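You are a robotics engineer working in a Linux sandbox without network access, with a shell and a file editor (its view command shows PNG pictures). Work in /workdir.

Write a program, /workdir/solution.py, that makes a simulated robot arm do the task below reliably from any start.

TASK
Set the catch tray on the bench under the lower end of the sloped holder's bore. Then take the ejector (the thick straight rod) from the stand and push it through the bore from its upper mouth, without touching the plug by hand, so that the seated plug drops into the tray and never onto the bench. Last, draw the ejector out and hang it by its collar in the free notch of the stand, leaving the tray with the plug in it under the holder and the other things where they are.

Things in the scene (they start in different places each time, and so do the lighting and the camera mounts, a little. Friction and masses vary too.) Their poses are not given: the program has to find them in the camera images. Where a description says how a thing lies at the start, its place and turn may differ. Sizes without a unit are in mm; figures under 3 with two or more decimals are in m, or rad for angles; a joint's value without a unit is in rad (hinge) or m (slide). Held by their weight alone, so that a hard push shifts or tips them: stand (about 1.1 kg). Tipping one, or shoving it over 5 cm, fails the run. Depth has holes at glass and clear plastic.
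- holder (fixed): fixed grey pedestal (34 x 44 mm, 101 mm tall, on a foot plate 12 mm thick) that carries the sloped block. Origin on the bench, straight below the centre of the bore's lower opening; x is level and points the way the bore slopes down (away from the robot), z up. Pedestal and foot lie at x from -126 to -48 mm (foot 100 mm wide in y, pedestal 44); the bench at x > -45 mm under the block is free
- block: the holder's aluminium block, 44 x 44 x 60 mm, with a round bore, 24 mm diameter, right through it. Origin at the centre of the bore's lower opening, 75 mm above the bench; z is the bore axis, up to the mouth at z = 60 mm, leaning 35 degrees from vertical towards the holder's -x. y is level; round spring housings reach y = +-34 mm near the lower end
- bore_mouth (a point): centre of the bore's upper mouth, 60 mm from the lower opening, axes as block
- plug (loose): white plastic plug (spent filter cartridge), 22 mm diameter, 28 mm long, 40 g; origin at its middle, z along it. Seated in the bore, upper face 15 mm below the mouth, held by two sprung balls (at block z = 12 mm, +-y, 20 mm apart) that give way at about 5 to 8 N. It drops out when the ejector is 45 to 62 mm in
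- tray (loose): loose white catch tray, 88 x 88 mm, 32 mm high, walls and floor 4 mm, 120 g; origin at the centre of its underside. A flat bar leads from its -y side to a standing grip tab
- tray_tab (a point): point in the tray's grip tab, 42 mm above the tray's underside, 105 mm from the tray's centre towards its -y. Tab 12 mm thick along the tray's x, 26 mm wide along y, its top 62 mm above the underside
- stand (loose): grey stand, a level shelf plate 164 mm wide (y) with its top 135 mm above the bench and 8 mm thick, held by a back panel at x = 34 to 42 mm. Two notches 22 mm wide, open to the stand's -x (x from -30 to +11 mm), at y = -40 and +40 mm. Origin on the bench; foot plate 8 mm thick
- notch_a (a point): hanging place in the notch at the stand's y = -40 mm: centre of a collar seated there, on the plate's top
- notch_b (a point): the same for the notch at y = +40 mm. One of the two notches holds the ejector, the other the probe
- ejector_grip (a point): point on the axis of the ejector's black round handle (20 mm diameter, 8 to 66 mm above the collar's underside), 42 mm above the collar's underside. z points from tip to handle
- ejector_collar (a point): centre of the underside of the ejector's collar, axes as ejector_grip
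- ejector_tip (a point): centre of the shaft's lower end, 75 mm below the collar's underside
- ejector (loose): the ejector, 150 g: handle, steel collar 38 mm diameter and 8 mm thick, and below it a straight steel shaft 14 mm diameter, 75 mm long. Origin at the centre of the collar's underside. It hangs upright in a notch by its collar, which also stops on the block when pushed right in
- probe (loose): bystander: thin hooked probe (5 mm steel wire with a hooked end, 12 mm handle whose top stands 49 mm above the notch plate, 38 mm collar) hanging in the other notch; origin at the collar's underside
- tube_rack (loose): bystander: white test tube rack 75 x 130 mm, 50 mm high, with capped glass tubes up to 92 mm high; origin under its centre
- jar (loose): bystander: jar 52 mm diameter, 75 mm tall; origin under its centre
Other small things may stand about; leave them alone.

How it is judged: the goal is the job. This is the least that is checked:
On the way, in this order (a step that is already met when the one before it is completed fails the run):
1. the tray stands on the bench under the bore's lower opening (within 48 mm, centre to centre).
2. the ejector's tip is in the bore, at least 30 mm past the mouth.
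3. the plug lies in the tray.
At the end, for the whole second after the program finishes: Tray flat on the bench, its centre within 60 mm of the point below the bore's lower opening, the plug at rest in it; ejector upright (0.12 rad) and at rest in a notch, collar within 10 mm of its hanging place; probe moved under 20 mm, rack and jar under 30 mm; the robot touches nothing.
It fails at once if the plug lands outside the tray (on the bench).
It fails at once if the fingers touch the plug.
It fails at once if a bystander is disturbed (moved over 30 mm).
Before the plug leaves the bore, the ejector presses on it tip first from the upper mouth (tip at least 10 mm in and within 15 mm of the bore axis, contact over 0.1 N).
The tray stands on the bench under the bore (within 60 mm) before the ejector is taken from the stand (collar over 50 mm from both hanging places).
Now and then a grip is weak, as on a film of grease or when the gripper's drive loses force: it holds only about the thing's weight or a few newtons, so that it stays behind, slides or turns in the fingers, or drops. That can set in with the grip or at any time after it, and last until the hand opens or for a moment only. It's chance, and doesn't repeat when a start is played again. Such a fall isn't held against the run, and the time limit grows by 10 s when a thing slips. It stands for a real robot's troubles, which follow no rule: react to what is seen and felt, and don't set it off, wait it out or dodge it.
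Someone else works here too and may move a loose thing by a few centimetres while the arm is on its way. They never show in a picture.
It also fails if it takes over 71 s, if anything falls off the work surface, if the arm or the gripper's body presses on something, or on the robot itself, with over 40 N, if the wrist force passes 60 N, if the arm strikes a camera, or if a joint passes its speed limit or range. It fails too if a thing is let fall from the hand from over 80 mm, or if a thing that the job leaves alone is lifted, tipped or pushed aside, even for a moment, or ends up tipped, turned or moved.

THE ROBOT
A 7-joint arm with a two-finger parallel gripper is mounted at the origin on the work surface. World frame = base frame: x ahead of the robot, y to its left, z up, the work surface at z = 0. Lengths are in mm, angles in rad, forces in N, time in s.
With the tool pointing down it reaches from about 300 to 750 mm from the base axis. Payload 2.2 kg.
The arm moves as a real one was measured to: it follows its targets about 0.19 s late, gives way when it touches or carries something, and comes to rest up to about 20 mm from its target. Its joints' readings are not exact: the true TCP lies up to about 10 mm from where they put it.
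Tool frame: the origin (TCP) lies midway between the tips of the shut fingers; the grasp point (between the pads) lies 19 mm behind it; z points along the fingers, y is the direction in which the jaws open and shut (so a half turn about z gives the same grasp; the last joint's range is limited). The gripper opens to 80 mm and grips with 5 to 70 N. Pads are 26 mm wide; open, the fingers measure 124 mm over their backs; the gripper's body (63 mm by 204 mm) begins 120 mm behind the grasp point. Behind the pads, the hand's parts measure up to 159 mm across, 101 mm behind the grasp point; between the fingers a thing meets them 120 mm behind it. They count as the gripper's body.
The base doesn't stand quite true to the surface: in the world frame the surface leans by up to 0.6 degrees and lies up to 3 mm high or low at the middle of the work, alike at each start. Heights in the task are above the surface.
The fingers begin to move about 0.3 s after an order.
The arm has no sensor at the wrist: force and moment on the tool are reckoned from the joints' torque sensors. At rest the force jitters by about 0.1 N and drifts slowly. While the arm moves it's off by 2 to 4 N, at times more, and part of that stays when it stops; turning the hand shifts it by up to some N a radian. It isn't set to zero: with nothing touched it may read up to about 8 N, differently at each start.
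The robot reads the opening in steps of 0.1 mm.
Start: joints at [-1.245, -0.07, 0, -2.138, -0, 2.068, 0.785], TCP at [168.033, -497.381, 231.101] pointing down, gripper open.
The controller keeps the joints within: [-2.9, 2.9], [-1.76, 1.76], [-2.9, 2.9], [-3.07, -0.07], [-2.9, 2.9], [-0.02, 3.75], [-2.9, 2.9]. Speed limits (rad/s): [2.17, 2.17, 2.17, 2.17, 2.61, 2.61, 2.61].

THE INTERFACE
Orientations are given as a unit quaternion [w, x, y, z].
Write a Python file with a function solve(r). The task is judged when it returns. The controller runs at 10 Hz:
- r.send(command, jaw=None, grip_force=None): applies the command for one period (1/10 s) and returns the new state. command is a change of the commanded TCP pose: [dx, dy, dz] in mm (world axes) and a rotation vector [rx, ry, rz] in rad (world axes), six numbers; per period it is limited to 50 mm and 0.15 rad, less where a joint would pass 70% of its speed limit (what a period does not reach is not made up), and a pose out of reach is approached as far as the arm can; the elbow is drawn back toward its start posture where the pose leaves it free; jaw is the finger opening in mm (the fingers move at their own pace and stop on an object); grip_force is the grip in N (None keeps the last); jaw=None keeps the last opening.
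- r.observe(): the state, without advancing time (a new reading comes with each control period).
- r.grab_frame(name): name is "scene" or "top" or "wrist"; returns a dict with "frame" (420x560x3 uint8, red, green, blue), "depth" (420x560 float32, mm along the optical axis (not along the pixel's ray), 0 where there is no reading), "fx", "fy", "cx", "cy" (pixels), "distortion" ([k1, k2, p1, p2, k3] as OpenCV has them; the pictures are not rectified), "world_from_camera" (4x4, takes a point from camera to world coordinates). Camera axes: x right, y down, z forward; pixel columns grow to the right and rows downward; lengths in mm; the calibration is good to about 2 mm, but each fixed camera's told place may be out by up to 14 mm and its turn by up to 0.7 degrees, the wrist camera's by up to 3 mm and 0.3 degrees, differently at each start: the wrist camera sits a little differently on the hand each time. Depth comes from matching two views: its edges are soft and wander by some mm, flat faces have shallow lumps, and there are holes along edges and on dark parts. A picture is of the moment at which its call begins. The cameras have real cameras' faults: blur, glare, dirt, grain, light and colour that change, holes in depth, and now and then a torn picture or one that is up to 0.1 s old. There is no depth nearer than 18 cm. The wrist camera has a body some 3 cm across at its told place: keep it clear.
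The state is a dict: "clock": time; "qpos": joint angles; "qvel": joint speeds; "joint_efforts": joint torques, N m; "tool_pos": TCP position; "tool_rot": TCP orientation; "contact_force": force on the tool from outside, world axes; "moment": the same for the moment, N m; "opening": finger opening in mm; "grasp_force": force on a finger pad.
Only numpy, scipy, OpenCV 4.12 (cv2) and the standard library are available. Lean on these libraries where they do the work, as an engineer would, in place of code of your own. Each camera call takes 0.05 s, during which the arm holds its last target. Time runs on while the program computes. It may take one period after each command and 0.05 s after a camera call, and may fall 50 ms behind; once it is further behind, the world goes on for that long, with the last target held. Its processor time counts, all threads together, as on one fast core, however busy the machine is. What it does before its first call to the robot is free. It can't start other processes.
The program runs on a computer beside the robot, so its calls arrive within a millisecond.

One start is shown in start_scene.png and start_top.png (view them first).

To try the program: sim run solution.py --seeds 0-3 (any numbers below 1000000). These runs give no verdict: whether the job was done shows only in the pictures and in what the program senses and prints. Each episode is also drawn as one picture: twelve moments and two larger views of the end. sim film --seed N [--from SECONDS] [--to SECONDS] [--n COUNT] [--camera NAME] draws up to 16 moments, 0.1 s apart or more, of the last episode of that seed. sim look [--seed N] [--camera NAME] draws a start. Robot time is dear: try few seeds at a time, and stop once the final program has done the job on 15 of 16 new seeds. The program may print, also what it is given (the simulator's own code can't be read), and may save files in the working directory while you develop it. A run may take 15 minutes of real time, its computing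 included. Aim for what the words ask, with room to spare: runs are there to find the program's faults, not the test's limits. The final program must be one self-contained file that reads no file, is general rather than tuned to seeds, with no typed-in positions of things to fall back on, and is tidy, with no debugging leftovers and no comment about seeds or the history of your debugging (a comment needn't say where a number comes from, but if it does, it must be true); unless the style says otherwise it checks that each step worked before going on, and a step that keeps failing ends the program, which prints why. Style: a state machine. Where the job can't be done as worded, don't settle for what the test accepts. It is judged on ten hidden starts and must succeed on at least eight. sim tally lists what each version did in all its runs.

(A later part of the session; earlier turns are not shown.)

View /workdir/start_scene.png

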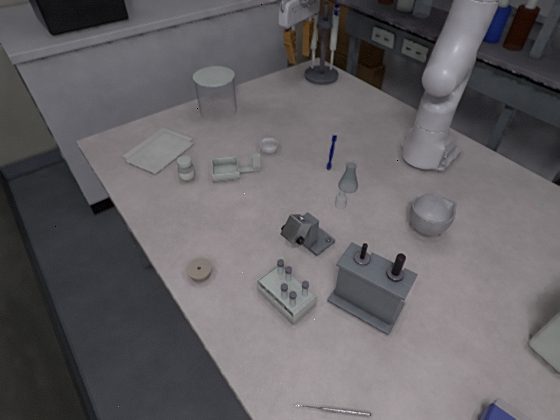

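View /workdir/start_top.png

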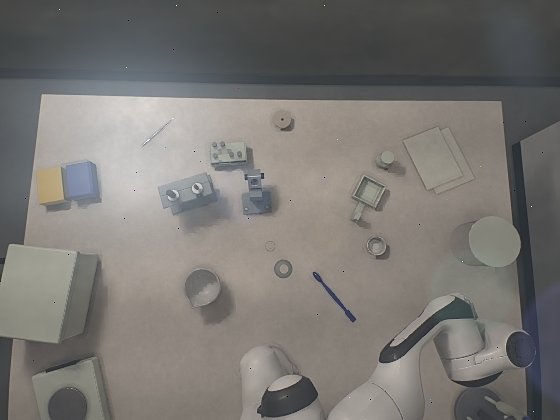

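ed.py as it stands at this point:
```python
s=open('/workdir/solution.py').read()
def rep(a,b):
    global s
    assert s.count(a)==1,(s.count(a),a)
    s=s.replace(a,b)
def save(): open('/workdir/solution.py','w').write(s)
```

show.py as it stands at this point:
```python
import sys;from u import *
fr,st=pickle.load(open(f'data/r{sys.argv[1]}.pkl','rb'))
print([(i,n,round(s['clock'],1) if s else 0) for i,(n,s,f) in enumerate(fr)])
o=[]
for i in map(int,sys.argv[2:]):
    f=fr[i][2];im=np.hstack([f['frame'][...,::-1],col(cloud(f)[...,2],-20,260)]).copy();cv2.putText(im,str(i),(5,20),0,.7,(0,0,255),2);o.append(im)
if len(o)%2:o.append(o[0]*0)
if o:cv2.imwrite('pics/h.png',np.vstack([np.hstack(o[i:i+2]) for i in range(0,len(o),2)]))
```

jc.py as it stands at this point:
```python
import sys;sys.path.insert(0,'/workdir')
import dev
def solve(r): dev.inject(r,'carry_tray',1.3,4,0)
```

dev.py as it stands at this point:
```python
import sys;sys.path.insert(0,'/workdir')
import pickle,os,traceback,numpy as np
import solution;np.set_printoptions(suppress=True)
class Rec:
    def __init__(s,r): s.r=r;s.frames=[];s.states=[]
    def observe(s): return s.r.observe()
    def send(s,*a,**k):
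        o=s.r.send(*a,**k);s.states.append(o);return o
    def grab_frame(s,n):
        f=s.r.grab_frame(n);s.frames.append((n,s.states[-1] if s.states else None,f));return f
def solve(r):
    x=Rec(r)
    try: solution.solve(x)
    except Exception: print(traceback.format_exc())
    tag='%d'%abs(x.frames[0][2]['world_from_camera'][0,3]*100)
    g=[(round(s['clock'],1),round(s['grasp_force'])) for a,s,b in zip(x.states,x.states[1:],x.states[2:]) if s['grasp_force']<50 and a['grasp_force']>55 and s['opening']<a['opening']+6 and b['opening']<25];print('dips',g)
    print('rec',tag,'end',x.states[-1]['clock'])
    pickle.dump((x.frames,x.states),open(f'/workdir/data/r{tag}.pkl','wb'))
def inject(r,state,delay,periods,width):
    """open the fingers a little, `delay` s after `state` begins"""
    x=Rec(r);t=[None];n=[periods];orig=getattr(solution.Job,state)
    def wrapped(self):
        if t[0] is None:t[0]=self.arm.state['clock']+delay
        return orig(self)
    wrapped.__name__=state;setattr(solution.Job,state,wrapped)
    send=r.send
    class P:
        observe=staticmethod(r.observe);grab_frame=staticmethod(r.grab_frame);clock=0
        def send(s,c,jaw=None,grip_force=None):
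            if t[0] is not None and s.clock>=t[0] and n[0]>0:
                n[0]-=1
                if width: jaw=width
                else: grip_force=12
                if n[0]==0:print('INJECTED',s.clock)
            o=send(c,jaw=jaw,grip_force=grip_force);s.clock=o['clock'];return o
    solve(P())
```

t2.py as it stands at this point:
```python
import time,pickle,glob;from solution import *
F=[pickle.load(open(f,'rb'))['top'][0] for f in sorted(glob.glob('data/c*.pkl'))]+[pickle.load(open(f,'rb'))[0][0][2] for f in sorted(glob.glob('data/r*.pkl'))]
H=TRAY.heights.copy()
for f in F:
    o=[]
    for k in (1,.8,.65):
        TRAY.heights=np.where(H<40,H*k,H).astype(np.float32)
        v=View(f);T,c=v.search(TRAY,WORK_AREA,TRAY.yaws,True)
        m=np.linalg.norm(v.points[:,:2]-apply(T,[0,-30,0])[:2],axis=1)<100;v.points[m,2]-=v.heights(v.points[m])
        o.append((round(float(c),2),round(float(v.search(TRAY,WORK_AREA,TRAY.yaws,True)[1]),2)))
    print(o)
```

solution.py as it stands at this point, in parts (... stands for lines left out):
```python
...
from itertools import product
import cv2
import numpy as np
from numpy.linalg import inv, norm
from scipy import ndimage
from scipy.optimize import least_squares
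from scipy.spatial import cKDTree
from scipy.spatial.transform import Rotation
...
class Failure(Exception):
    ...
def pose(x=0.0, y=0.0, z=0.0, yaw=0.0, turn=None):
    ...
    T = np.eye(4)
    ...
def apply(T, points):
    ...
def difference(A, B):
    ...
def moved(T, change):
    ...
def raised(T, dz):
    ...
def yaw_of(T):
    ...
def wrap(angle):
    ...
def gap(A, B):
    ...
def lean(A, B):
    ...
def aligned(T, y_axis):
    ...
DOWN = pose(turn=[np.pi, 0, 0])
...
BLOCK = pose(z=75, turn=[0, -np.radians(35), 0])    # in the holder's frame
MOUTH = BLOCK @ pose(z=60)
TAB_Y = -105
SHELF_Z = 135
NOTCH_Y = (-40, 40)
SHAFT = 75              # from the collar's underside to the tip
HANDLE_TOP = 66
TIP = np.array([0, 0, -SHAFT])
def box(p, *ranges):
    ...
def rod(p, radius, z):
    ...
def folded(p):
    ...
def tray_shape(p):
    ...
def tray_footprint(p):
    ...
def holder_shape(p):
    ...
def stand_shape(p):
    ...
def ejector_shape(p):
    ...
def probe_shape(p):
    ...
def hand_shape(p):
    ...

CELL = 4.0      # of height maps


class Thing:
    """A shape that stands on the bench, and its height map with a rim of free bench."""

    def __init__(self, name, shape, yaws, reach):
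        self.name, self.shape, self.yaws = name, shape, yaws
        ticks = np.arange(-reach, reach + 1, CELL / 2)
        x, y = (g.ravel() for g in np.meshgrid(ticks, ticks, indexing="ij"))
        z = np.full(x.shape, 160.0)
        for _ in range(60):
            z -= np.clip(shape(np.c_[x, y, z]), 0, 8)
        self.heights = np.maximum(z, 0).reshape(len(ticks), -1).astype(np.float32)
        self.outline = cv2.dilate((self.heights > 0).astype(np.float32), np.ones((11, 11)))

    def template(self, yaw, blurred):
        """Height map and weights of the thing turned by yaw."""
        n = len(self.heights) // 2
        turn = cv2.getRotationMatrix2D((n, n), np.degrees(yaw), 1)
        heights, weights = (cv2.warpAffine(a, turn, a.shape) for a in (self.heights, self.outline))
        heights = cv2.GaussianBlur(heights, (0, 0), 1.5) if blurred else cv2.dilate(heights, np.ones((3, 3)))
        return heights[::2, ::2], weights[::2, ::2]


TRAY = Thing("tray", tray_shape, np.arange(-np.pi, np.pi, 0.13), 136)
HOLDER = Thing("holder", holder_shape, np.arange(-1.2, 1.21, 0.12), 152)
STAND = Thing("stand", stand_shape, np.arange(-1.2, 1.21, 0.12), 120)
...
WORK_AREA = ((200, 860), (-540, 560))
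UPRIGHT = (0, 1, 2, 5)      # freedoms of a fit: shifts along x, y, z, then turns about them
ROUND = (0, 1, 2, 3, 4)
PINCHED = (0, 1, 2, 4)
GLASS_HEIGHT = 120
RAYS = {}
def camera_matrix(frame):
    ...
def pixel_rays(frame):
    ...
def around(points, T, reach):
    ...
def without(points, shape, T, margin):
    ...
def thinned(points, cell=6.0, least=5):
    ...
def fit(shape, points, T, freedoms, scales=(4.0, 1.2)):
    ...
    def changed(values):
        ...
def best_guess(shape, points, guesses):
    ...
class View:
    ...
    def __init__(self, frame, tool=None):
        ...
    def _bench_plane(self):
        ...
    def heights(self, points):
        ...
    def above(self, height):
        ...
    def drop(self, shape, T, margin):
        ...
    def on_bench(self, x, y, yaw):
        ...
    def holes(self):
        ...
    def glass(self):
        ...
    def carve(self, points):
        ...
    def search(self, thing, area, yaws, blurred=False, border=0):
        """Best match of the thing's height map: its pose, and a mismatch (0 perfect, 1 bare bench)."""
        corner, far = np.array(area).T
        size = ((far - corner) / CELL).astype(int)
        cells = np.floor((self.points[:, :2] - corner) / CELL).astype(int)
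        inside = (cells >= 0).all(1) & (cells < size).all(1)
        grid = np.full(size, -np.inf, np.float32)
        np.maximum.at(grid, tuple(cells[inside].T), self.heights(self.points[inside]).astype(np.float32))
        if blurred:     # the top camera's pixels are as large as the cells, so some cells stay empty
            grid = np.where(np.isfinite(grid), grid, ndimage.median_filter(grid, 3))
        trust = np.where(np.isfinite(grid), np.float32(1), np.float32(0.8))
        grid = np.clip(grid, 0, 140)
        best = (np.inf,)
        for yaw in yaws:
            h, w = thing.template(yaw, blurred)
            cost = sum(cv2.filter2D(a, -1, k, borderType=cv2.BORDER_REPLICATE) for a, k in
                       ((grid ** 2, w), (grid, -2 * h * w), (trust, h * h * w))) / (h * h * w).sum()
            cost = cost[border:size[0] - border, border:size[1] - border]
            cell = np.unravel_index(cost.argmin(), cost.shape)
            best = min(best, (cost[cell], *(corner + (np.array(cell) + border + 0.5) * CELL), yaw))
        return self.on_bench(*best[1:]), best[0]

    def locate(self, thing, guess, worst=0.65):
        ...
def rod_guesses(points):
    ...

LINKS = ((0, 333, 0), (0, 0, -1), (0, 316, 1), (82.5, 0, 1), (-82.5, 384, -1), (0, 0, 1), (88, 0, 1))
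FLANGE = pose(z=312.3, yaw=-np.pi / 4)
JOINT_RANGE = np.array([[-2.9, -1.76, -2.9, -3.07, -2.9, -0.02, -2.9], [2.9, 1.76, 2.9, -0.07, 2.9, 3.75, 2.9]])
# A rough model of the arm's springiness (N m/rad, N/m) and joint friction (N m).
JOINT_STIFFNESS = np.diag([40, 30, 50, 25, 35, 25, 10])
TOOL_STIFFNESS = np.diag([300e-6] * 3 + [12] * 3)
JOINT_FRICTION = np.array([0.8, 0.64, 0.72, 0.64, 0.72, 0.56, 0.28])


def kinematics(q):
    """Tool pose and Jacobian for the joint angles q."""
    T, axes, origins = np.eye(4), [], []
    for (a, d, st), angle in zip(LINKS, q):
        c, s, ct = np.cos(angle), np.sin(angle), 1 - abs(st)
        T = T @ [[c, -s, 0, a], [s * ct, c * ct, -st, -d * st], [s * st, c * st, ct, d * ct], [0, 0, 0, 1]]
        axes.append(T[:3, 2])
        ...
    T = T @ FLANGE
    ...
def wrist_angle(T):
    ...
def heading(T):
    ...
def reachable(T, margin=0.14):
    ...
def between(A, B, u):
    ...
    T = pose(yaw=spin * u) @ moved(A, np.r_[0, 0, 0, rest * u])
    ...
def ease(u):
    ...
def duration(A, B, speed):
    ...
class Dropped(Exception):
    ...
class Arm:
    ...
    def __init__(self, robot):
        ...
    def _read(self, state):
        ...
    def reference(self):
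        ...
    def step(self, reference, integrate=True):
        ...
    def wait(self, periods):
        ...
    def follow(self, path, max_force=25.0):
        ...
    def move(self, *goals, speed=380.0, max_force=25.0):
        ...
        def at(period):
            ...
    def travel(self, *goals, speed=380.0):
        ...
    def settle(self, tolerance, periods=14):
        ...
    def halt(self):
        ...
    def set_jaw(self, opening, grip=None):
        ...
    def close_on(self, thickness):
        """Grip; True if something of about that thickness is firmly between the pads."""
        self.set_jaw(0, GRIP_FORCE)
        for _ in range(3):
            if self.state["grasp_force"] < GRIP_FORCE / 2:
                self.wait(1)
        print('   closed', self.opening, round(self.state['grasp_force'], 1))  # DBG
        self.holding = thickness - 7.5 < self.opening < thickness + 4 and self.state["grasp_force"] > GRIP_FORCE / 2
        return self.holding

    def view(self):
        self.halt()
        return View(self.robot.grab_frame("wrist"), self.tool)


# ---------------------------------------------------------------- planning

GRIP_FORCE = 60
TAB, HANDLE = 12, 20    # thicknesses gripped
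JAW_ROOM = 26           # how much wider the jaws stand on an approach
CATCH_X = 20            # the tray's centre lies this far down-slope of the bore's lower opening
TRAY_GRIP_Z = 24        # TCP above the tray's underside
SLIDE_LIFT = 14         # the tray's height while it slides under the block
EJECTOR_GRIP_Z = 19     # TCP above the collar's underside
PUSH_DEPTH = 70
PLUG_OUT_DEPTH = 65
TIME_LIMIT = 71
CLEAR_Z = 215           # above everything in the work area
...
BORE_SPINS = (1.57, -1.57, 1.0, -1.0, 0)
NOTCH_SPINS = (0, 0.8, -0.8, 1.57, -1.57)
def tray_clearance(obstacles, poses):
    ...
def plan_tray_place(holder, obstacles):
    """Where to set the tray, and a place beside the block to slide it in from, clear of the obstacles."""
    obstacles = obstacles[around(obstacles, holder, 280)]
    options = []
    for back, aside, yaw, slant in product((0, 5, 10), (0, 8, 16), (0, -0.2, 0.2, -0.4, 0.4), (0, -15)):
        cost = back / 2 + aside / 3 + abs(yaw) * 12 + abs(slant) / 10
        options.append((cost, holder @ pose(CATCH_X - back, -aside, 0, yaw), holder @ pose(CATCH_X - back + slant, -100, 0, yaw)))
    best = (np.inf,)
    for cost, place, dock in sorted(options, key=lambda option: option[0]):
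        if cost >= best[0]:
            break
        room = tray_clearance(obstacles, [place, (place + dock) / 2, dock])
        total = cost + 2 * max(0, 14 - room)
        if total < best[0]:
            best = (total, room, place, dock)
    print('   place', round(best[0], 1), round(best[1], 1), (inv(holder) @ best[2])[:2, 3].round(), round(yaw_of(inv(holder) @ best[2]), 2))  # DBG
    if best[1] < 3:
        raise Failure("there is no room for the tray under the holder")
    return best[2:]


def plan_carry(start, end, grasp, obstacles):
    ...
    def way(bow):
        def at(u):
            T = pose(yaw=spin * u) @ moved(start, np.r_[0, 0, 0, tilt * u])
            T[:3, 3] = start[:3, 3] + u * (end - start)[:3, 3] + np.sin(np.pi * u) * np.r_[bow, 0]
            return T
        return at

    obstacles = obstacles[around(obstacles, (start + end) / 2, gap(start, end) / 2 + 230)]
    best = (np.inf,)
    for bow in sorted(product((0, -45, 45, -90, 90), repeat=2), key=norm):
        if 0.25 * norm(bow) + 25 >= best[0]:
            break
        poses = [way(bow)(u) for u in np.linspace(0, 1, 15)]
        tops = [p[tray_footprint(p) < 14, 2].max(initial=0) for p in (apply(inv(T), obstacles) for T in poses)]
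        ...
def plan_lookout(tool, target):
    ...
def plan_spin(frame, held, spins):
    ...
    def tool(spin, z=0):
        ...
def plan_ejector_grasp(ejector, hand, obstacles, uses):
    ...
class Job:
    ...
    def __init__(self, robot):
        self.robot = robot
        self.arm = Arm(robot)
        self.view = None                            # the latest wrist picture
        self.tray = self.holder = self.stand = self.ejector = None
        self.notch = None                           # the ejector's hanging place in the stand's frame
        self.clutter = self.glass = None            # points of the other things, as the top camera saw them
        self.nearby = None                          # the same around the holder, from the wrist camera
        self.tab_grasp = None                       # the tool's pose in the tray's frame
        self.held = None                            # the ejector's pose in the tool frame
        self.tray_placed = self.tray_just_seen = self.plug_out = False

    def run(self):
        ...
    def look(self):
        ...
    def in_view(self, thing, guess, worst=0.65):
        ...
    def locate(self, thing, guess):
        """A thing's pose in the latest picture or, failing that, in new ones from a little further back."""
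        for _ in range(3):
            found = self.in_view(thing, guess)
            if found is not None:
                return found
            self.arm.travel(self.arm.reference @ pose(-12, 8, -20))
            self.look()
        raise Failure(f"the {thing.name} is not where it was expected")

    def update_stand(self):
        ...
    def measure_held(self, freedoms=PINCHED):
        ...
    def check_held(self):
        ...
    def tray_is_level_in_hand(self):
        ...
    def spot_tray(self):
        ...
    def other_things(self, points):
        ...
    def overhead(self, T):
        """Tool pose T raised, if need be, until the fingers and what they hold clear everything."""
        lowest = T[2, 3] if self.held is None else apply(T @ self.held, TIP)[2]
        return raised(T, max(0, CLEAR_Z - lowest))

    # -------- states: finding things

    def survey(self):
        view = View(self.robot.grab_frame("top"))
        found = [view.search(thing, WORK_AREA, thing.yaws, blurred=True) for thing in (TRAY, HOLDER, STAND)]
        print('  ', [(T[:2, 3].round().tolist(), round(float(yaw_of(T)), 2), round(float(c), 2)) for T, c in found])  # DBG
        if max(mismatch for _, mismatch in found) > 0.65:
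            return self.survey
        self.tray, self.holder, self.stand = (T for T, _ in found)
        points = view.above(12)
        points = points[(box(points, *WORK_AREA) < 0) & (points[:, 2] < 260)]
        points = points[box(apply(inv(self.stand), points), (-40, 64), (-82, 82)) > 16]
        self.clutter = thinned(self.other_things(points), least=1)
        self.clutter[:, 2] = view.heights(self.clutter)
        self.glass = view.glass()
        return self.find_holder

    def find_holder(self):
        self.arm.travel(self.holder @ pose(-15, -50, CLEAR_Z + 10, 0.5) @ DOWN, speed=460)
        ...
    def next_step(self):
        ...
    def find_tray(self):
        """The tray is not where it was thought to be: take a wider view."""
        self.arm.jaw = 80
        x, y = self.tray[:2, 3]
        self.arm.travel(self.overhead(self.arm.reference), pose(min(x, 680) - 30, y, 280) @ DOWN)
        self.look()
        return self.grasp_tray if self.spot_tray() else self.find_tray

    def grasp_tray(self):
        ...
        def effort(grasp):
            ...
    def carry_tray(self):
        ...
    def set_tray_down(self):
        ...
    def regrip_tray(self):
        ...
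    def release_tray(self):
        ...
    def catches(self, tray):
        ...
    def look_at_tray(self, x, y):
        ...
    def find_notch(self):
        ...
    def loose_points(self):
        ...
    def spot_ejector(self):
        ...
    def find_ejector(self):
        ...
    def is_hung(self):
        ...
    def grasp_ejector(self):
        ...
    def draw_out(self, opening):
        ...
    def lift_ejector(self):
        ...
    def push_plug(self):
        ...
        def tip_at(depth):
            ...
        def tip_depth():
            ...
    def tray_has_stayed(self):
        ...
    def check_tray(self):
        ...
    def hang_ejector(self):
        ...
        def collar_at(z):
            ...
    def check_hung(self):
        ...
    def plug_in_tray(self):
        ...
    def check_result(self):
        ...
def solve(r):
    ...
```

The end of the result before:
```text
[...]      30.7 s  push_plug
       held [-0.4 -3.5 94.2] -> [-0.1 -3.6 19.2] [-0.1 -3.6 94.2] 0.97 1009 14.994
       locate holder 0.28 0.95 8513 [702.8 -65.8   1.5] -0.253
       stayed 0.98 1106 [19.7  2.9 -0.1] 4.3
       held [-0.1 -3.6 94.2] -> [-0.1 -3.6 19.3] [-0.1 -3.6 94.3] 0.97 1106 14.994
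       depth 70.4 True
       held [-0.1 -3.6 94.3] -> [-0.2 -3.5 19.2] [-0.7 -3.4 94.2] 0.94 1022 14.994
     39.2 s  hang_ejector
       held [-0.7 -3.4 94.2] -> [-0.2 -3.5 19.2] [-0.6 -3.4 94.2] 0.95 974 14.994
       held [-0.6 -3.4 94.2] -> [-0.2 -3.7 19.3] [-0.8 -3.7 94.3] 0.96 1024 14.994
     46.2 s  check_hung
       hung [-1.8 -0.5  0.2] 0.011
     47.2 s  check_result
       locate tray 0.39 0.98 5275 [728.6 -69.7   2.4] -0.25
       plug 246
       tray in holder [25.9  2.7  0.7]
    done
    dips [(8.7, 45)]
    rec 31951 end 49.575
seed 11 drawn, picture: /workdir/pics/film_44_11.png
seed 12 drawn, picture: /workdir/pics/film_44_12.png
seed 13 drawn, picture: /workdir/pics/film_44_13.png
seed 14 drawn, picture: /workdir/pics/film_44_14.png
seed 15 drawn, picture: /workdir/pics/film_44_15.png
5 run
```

```bash
cd /workdir; python3 - <<'E'
from ed import *
rep("""        for _ in range(3):
            if self.state["grasp_force"] < GRIP_FORCE / 2:
                self.wait(1)
""","""        if self.state["grasp_force"] < FIRM_GRIP:     # the force builds up just after the fingers stop
            self.wait(1)
""")
rep('self.state["grasp_force"] > GRIP_FORCE / 2','self.state["grasp_force"] > FIRM_GRIP')
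rep("GRIP_FORCE = 60\n","")
rep("JOINT_FRICTION = np.array([0.8, 0.64, 0.72, 0.64, 0.72, 0.56, 0.28])\n","JOINT_FRICTION = np.array([0.8, 0.64, 0.72, 0.64, 0.72, 0.56, 0.28])\nGRIP_FORCE = 60\nFIRM_GRIP = 50\n")
save()
E
sed -i 's/grip_force=12/grip_force=5/' dev.py; printf "import sys;sys.path.insert(0,'/workdir')\nimport dev\ndef solve(r): dev.inject(r,'carry_tray',0.1,9,0)\n" > jc.py
sim run jc.py --seeds 16-16 | grep -v "locate stand\|tops\|settle\|spot \[\|glass\|  spin\|held"
```

View /workdir/pics/film_44_13.png

View /workdir/pics/film_44_14.png

```text
seed 16: ran (49.22 s, 1.67 s of it while the program computed)
  peaks (forces smoothed over 0.04 s; joint_speed as a share of its limit): {'wrist_N': 9.71, 'joint_speed': 0.64}; upsets: ['tray was moved 20 mm at 2.2 s']
  printed:
      0.0 s  survey
       [([462.0, -378.0], 2.58, 0.45), ([558.0, -126.0], -0.12, 0.09), ([358.0, 338.0], 0.72, 0.17)]
      0.0 s  find_holder
       locate holder 0.11 0.95 6746 [ 570.5 -119.5    3.4] -0.068
      3.2 s  grasp_tray
       locate tray 0.62 0.72 1418 [ 515.9 -385.1    6. ] 2.749
       locate tray 0.2 1.0 17752 [ 604.9 -204.6    3.9] -0.519
      5.1 s  grasp_tray
       locate tray 0.2 0.99 17661 [ 604.4 -205.6    3.5] -0.523
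       closed 9.792 60.0
      9.1 s  carry_tray
       place 0.0 99.0 [20. -0.] -0.0
       carry 139 128 0.46
    INJECTED 10.0
       floor 12462 2.8
       floor 12469 2.8
     13.3 s  release_tray
       locate tray 0.33 0.98 5544 [ 590.2 -121.1    3.3] -0.061
       tray in holder [19.7 -0.2 -0.4]
     16.4 s  find_notch
     19.6 s  grasp_ejector
       grasp 0.35 0
       closed 16.830000000000002 60.0
     23.9 s  lift_ejector
     25.1 s  push_plug
       locate holder 0.27 0.97 10462 [ 573.1 -121.     5.8] -0.085
       stayed 0.98 4113 [19.1  3.1  0.4] 4.2
       depth 71.1 True
     34.7 s  hang_ejector
     43.7 s  check_hung
       hung [-1.7  1.1 -0.1] 0.007
     44.7 s  check_result
       locate tray 0.35 0.97 5240 [ 593.2 -119.8    4.3] -0.067
       plug 214
       tray in holder [20.   3.  -1.8]
    done
    dips [(9.3, 5)]
    rec 31135 end 47.7833
seed 16 drawn, picture: /workdir/pics/film_45_16.png
1 run
```

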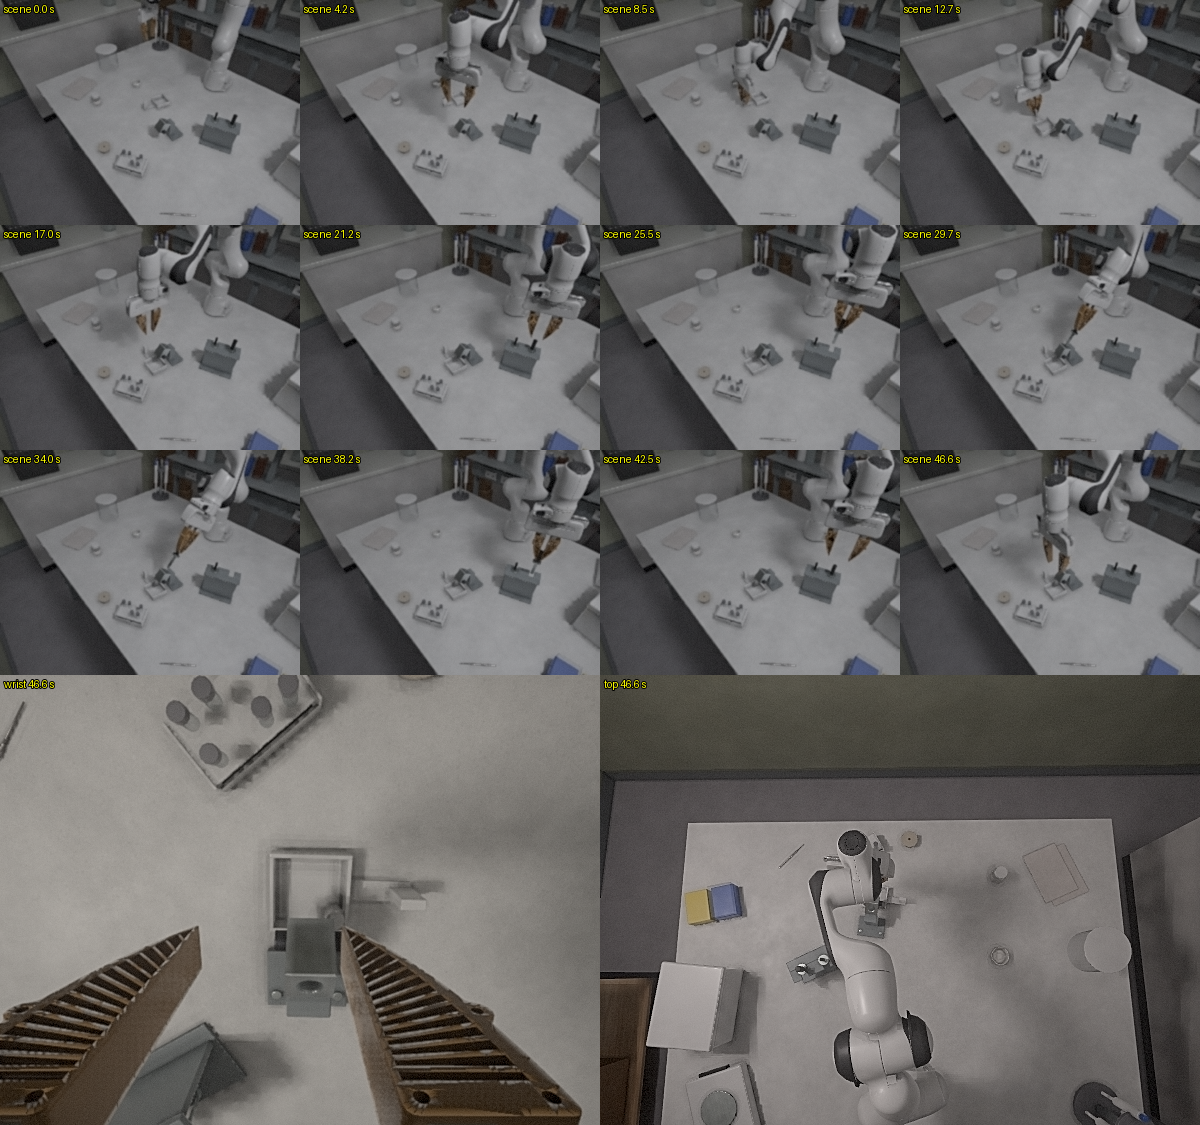

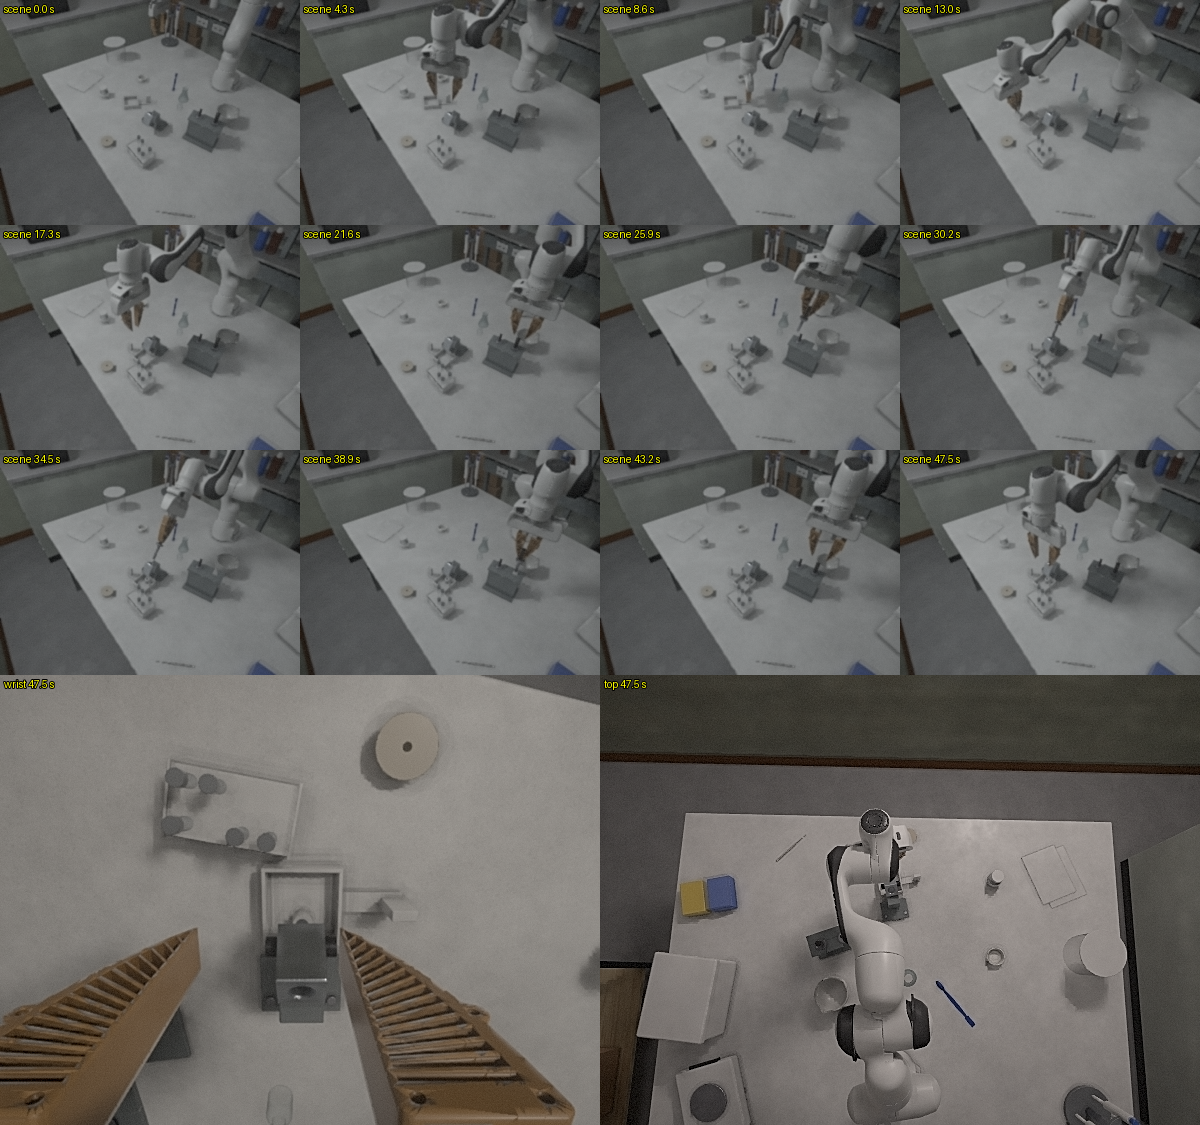

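```bash
cd /workdir; python3 - <<'E'
from ed import *
import ed
def span(a,b,new):
    i=ed.s.index(a);j=ed.s.index(b,i);ed.s=ed.s[:i]+new+ed.s[j:]
span("    def survey(self):","        points = view.above(12)",'''    def survey(self):
        self.top = view = View(self.robot.grab_frame("top"))
        found = []
        for thing in (HOLDER, STAND, TRAY):
            T, mismatch = view.search(thing, WORK_AREA, thing.yaws, blurred=True)
            print('  ', thing.name, T[:2, 3].round().tolist(), round(float(yaw_of(T)), 2), round(float(mismatch), 2))  # DBG
            if mismatch > 0.65:
                return self.survey
            found.append(T)
            view.drop(thing.shape, T, 14)
        self.holder, self.stand, self.tray = found
''')
rep("thinned(self.other_things(points), least=1)","thinned(points, least=1)")
rep("""        self.view = None                            # the latest wrist picture
""","""        self.top = None                             # the first top picture, less the things found in it
        self.view = None                            # the latest wrist picture
""")
rep("""        return self.grasp_tray if self.spot_tray() else self.find_tray
""","""        if self.spot_tray():
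            return self.grasp_tray
        self.tray = self.top.search(TRAY, WORK_AREA, TRAY.yaws, blurred=True)[0]
        self.top.drop(tray_shape, self.tray, 14)
        return self.find_tray
""")
rep("take a wider view.","take a wider view, then try the next likeliest place.")
rep("""    best = (np.inf,)
    for bow in""","""    # What is close to the tray at either end counts only if the way comes closer still.
    margin = np.minimum(tray_footprint(apply(inv(start), obstacles)), tray_footprint(apply(inv(end), obstacles)))
    margin = np.clip(margin - 2, 3, 14)
    best = (np.inf,)
    for bow in""")
rep("p[tray_footprint(p) < 14, 2]","p[tray_footprint(p) < margin, 2]")
save()
E
cat > t2.py <<'E'
import time,pickle,glob;from solution import *
F=[pickle.load(open(f,'rb'))[0][0][2] for f in sorted(glob.glob('data/r*.pkl'))]
for f in F:
    v=View(f);o=[]
    for th in (HOLDER,STAND,TRAY,TRAY):
        T,c=v.search(th,WORK_AREA,th.yaws,True);v.drop(th.shape,T,14);o.append((T[:2,3].round().tolist(),round(float(c),2)))
    print(o)
E
python3 t2.py; python3 show.py 31135 0 1 2 3
```

View /workdir/pics/h.png

```text
[([606.0, 130.0], 0.05), ([486.0, 374.0], 0.22), ([426.0, -350.0], 0.32), ([758.0, -538.0], 0.63)]
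[([662.0, 94.0], 0.07), ([562.0, 334.0], 0.21), ([462.0, -366.0], 0.29), ([726.0, -538.0], 0.59)]
[([538.0, -58.0], 0.06), ([422.0, 306.0], 0.16), ([426.0, -218.0], 0.3), ([734.0, -538.0], 0.63)]
[([642.0, 50.0], 0.07), ([390.0, 186.0], 0.16), ([470.0, -266.0], 0.26), ([738.0, -462.0], 0.61)]
[([558.0, -126.0], 0.09), ([358.0, 338.0], 0.17), ([462.0, -378.0], 0.45), ([750.0, -510.0], 0.62)]
[([550.0, -78.0], 0.04), ([574.0, 322.0], 0.22), ([554.0, -286.0], 0.29), ([462.0, 558.0], 0.65)]
[([702.0, -50.0], 0.06), ([474.0, 214.0], 0.16), ([474.0, -206.0], 0.22), ([742.0, -538.0], 0.65)]
[([606.0, 58.0], 0.07), ([558.0, 266.0], 0.2), ([558.0, -290.0], 0.39), ([766.0, -538.0], 0.61)]
[([666.0, 122.0], 0.1), ([430.0, 202.0], 0.15), ([470.0, -182.0], 0.26), ([758.0, -538.0], 0.6)]
[([662.0, 50.0], 0.07), ([582.0, 382.0], 0.19), ([406.0, -314.0], 0.31), ([850.0, 66.0], 0.66)]
[([582.0, 70.0], 0.06), ([506.0, 282.0], 0.17), ([602.0, -242.0], 0.26), ([774.0, -538.0], 0.65)]
[([602.0, 38.0], 0.06), ([562.0, 378.0], 0.2), ([426.0, -210.0], 0.27), ([754.0, -538.0], 0.64)]
[([658.0, 38.0], 0.07), ([442.0, 234.0], 0.16), ([606.0, -198.0], 0.27), ([762.0, -534.0], 0.58)]
[([562.0, -6.0], 0.07), ([478.0, 318.0], 0.19), ([602.0, -354.0], 0.34), ([754.0, -538.0], 0.62)]
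[([658.0, -42.0], 0.07), ([554.0, 222.0], 0.16), ([462.0, -366.0], 0.25), ([766.0, -538.0], 0.62)]
[([626.0, 114.0], 0.04), ([398.0, 322.0], 0.18), ([430.0, -102.0], 0.24), ([770.0, -538.0], 0.59)]
[([610.0, -10.0], 0.05), ([546.0, 226.0], 0.17), ([498.0, -162.0], 0.26), ([746.0, -538.0], 0.62)]
[(0, 'top', 0), (1, 'wrist', 3.2), (2, 'wrist', 5.1), (3, 'wrist', 6.5), (4, 'wrist', 10.4), (5, 'wrist', 12.3), (6, 'wrist', 16.4), (7, 'wrist', 19.6), (8, 'wrist', 21.1), (9, 'wrist', 25.1), (10, 'wrist', 28.9), (11, 'wrist', 33.1), (12, 'wrist', 34.7), (13, 'wrist', 38.3), (14, 'wrist', 39.5), (15, 'wrist', 44.7), (16, 'wrist', 47.8)]
```

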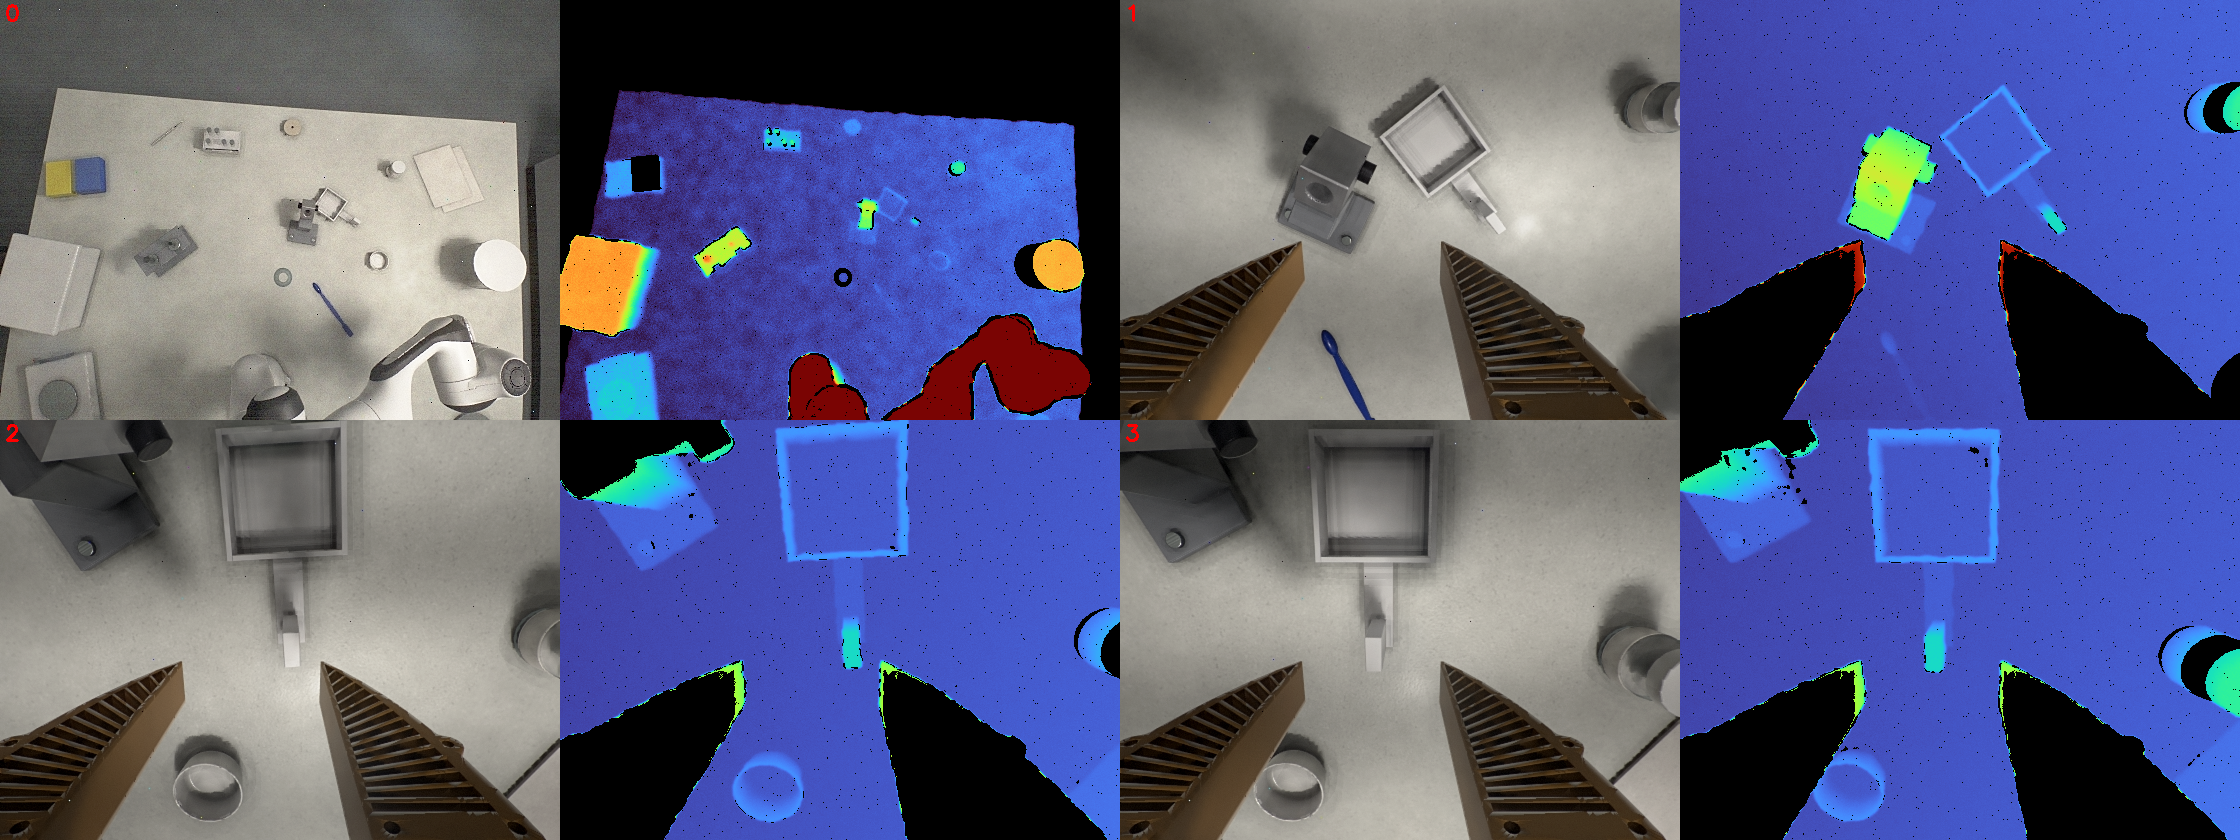

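```bash
cd /workdir; python3 - <<'E'
from ed import *
rep("def __init__(self, name, shape, yaws, reach):\n        self.name, self.shape, self.yaws = name, shape, yaws","def __init__(self, name, shape, yaws, reach, ceiling=140):\n        \"\"\"Heights above the ceiling all count alike, so that no single tall part decides a match.\"\"\"\n        self.name, self.shape, self.yaws, self.ceiling = name, shape, yaws, ceiling")
rep("return heights[::2, ::2], weights","return np.minimum(heights[::2, ::2], self.ceiling), weights")
rep("np.clip(grid, 0, 140)","np.clip(grid, 0, thing.ceiling)")
save()
E
cat > t2.py <<'E'
import time,pickle,glob;from solution import *
R=[pickle.load(open(f,'rb'))[0] for f in sorted(glob.glob('data/r*.pkl'))]
for fr in R:
    v=View(fr[0][2]);o=[]
    for th in (HOLDER,STAND):
        T,c=v.search(th,WORK_AREA,th.yaws,True);v.drop(th.shape,T,14)
    P=v.points
    for TRAY.ceiling in (62,32,22,15):
        v.points=P;T,c=v.search(TRAY,WORK_AREA,TRAY.yaws,True);v.drop(tray_shape,T,14)
        o.append((T[:2,3].round().astype(int).tolist(),round(float(c),2),round(float(v.search(TRAY,WORK_AREA,TRAY.yaws,True)[1]),2)))
    print(o)
E
python3 t2.py
```

```text
[([426, -350], 0.32, 0.63), ([426, -350], 0.31, 0.58), ([426, -350], 0.31, 0.56), ([426, -350], 0.32, 0.5)]
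[([462, -366], 0.29, 0.59), ([462, -366], 0.33, 0.54), ([458, -366], 0.31, 0.53), ([458, -366], 0.33, 0.53)]
[([426, -218], 0.3, 0.63), ([426, -222], 0.3, 0.6), ([426, -222], 0.3, 0.58), ([426, -222], 0.31, 0.57)]
[([470, -266], 0.26, 0.61), ([470, -266], 0.31, 0.59), ([470, -266], 0.33, 0.59), ([470, -270], 0.33, 0.54)]
[([462, -378], 0.45, 0.62), ([574, -206], 0.46, 0.58), ([574, -206], 0.39, 0.56), ([578, -206], 0.37, 0.51)]
[([554, -286], 0.29, 0.65), ([554, -286], 0.24, 0.61), ([554, -286], 0.24, 0.6), ([554, -286], 0.26, 0.54)]
[([474, -206], 0.22, 0.65), ([474, -206], 0.24, 0.61), ([474, -206], 0.25, 0.59), ([474, -206], 0.27, 0.54)]
[([558, -290], 0.39, 0.61), ([558, -294], 0.39, 0.56), ([558, -294], 0.37, 0.54), ([558, -294], 0.34, 0.5)]
[([470, -182], 0.26, 0.6), ([470, -182], 0.31, 0.55), ([474, -182], 0.33, 0.53), ([474, -182], 0.31, 0.51)]
[([406, -314], 0.31, 0.66), ([402, -314], 0.35, 0.63), ([402, -314], 0.34, 0.6), ([402, -314], 0.34, 0.54)]
[([602, -242], 0.26, 0.65), ([602, -242], 0.27, 0.59), ([602, -242], 0.27, 0.57), ([602, -242], 0.27, 0.51)]
[([426, -210], 0.27, 0.64), ([426, -214], 0.28, 0.6), ([426, -214], 0.27, 0.59), ([426, -214], 0.28, 0.54)]
[([606, -198], 0.27, 0.58), ([606, -198], 0.32, 0.54), ([606, -198], 0.34, 0.53), ([602, -198], 0.33, 0.48)]
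[([602, -354], 0.34, 0.62), ([602, -346], 0.38, 0.6), ([602, -350], 0.33, 0.57), ([602, -350], 0.31, 0.54)]
[([462, -366], 0.25, 0.62), ([462, -366], 0.29, 0.58), ([458, -366], 0.3, 0.56), ([462, -366], 0.3, 0.54)]
[([430, -102], 0.24, 0.59), ([430, -102], 0.27, 0.55), ([430, -102], 0.28, 0.54), ([430, -102], 0.28, 0.52)]
[([498, -162], 0.26, 0.62), ([498, -162], 0.31, 0.57), ([494, -162], 0.3, 0.56), ([494, -162], 0.29, 0.5)]
```

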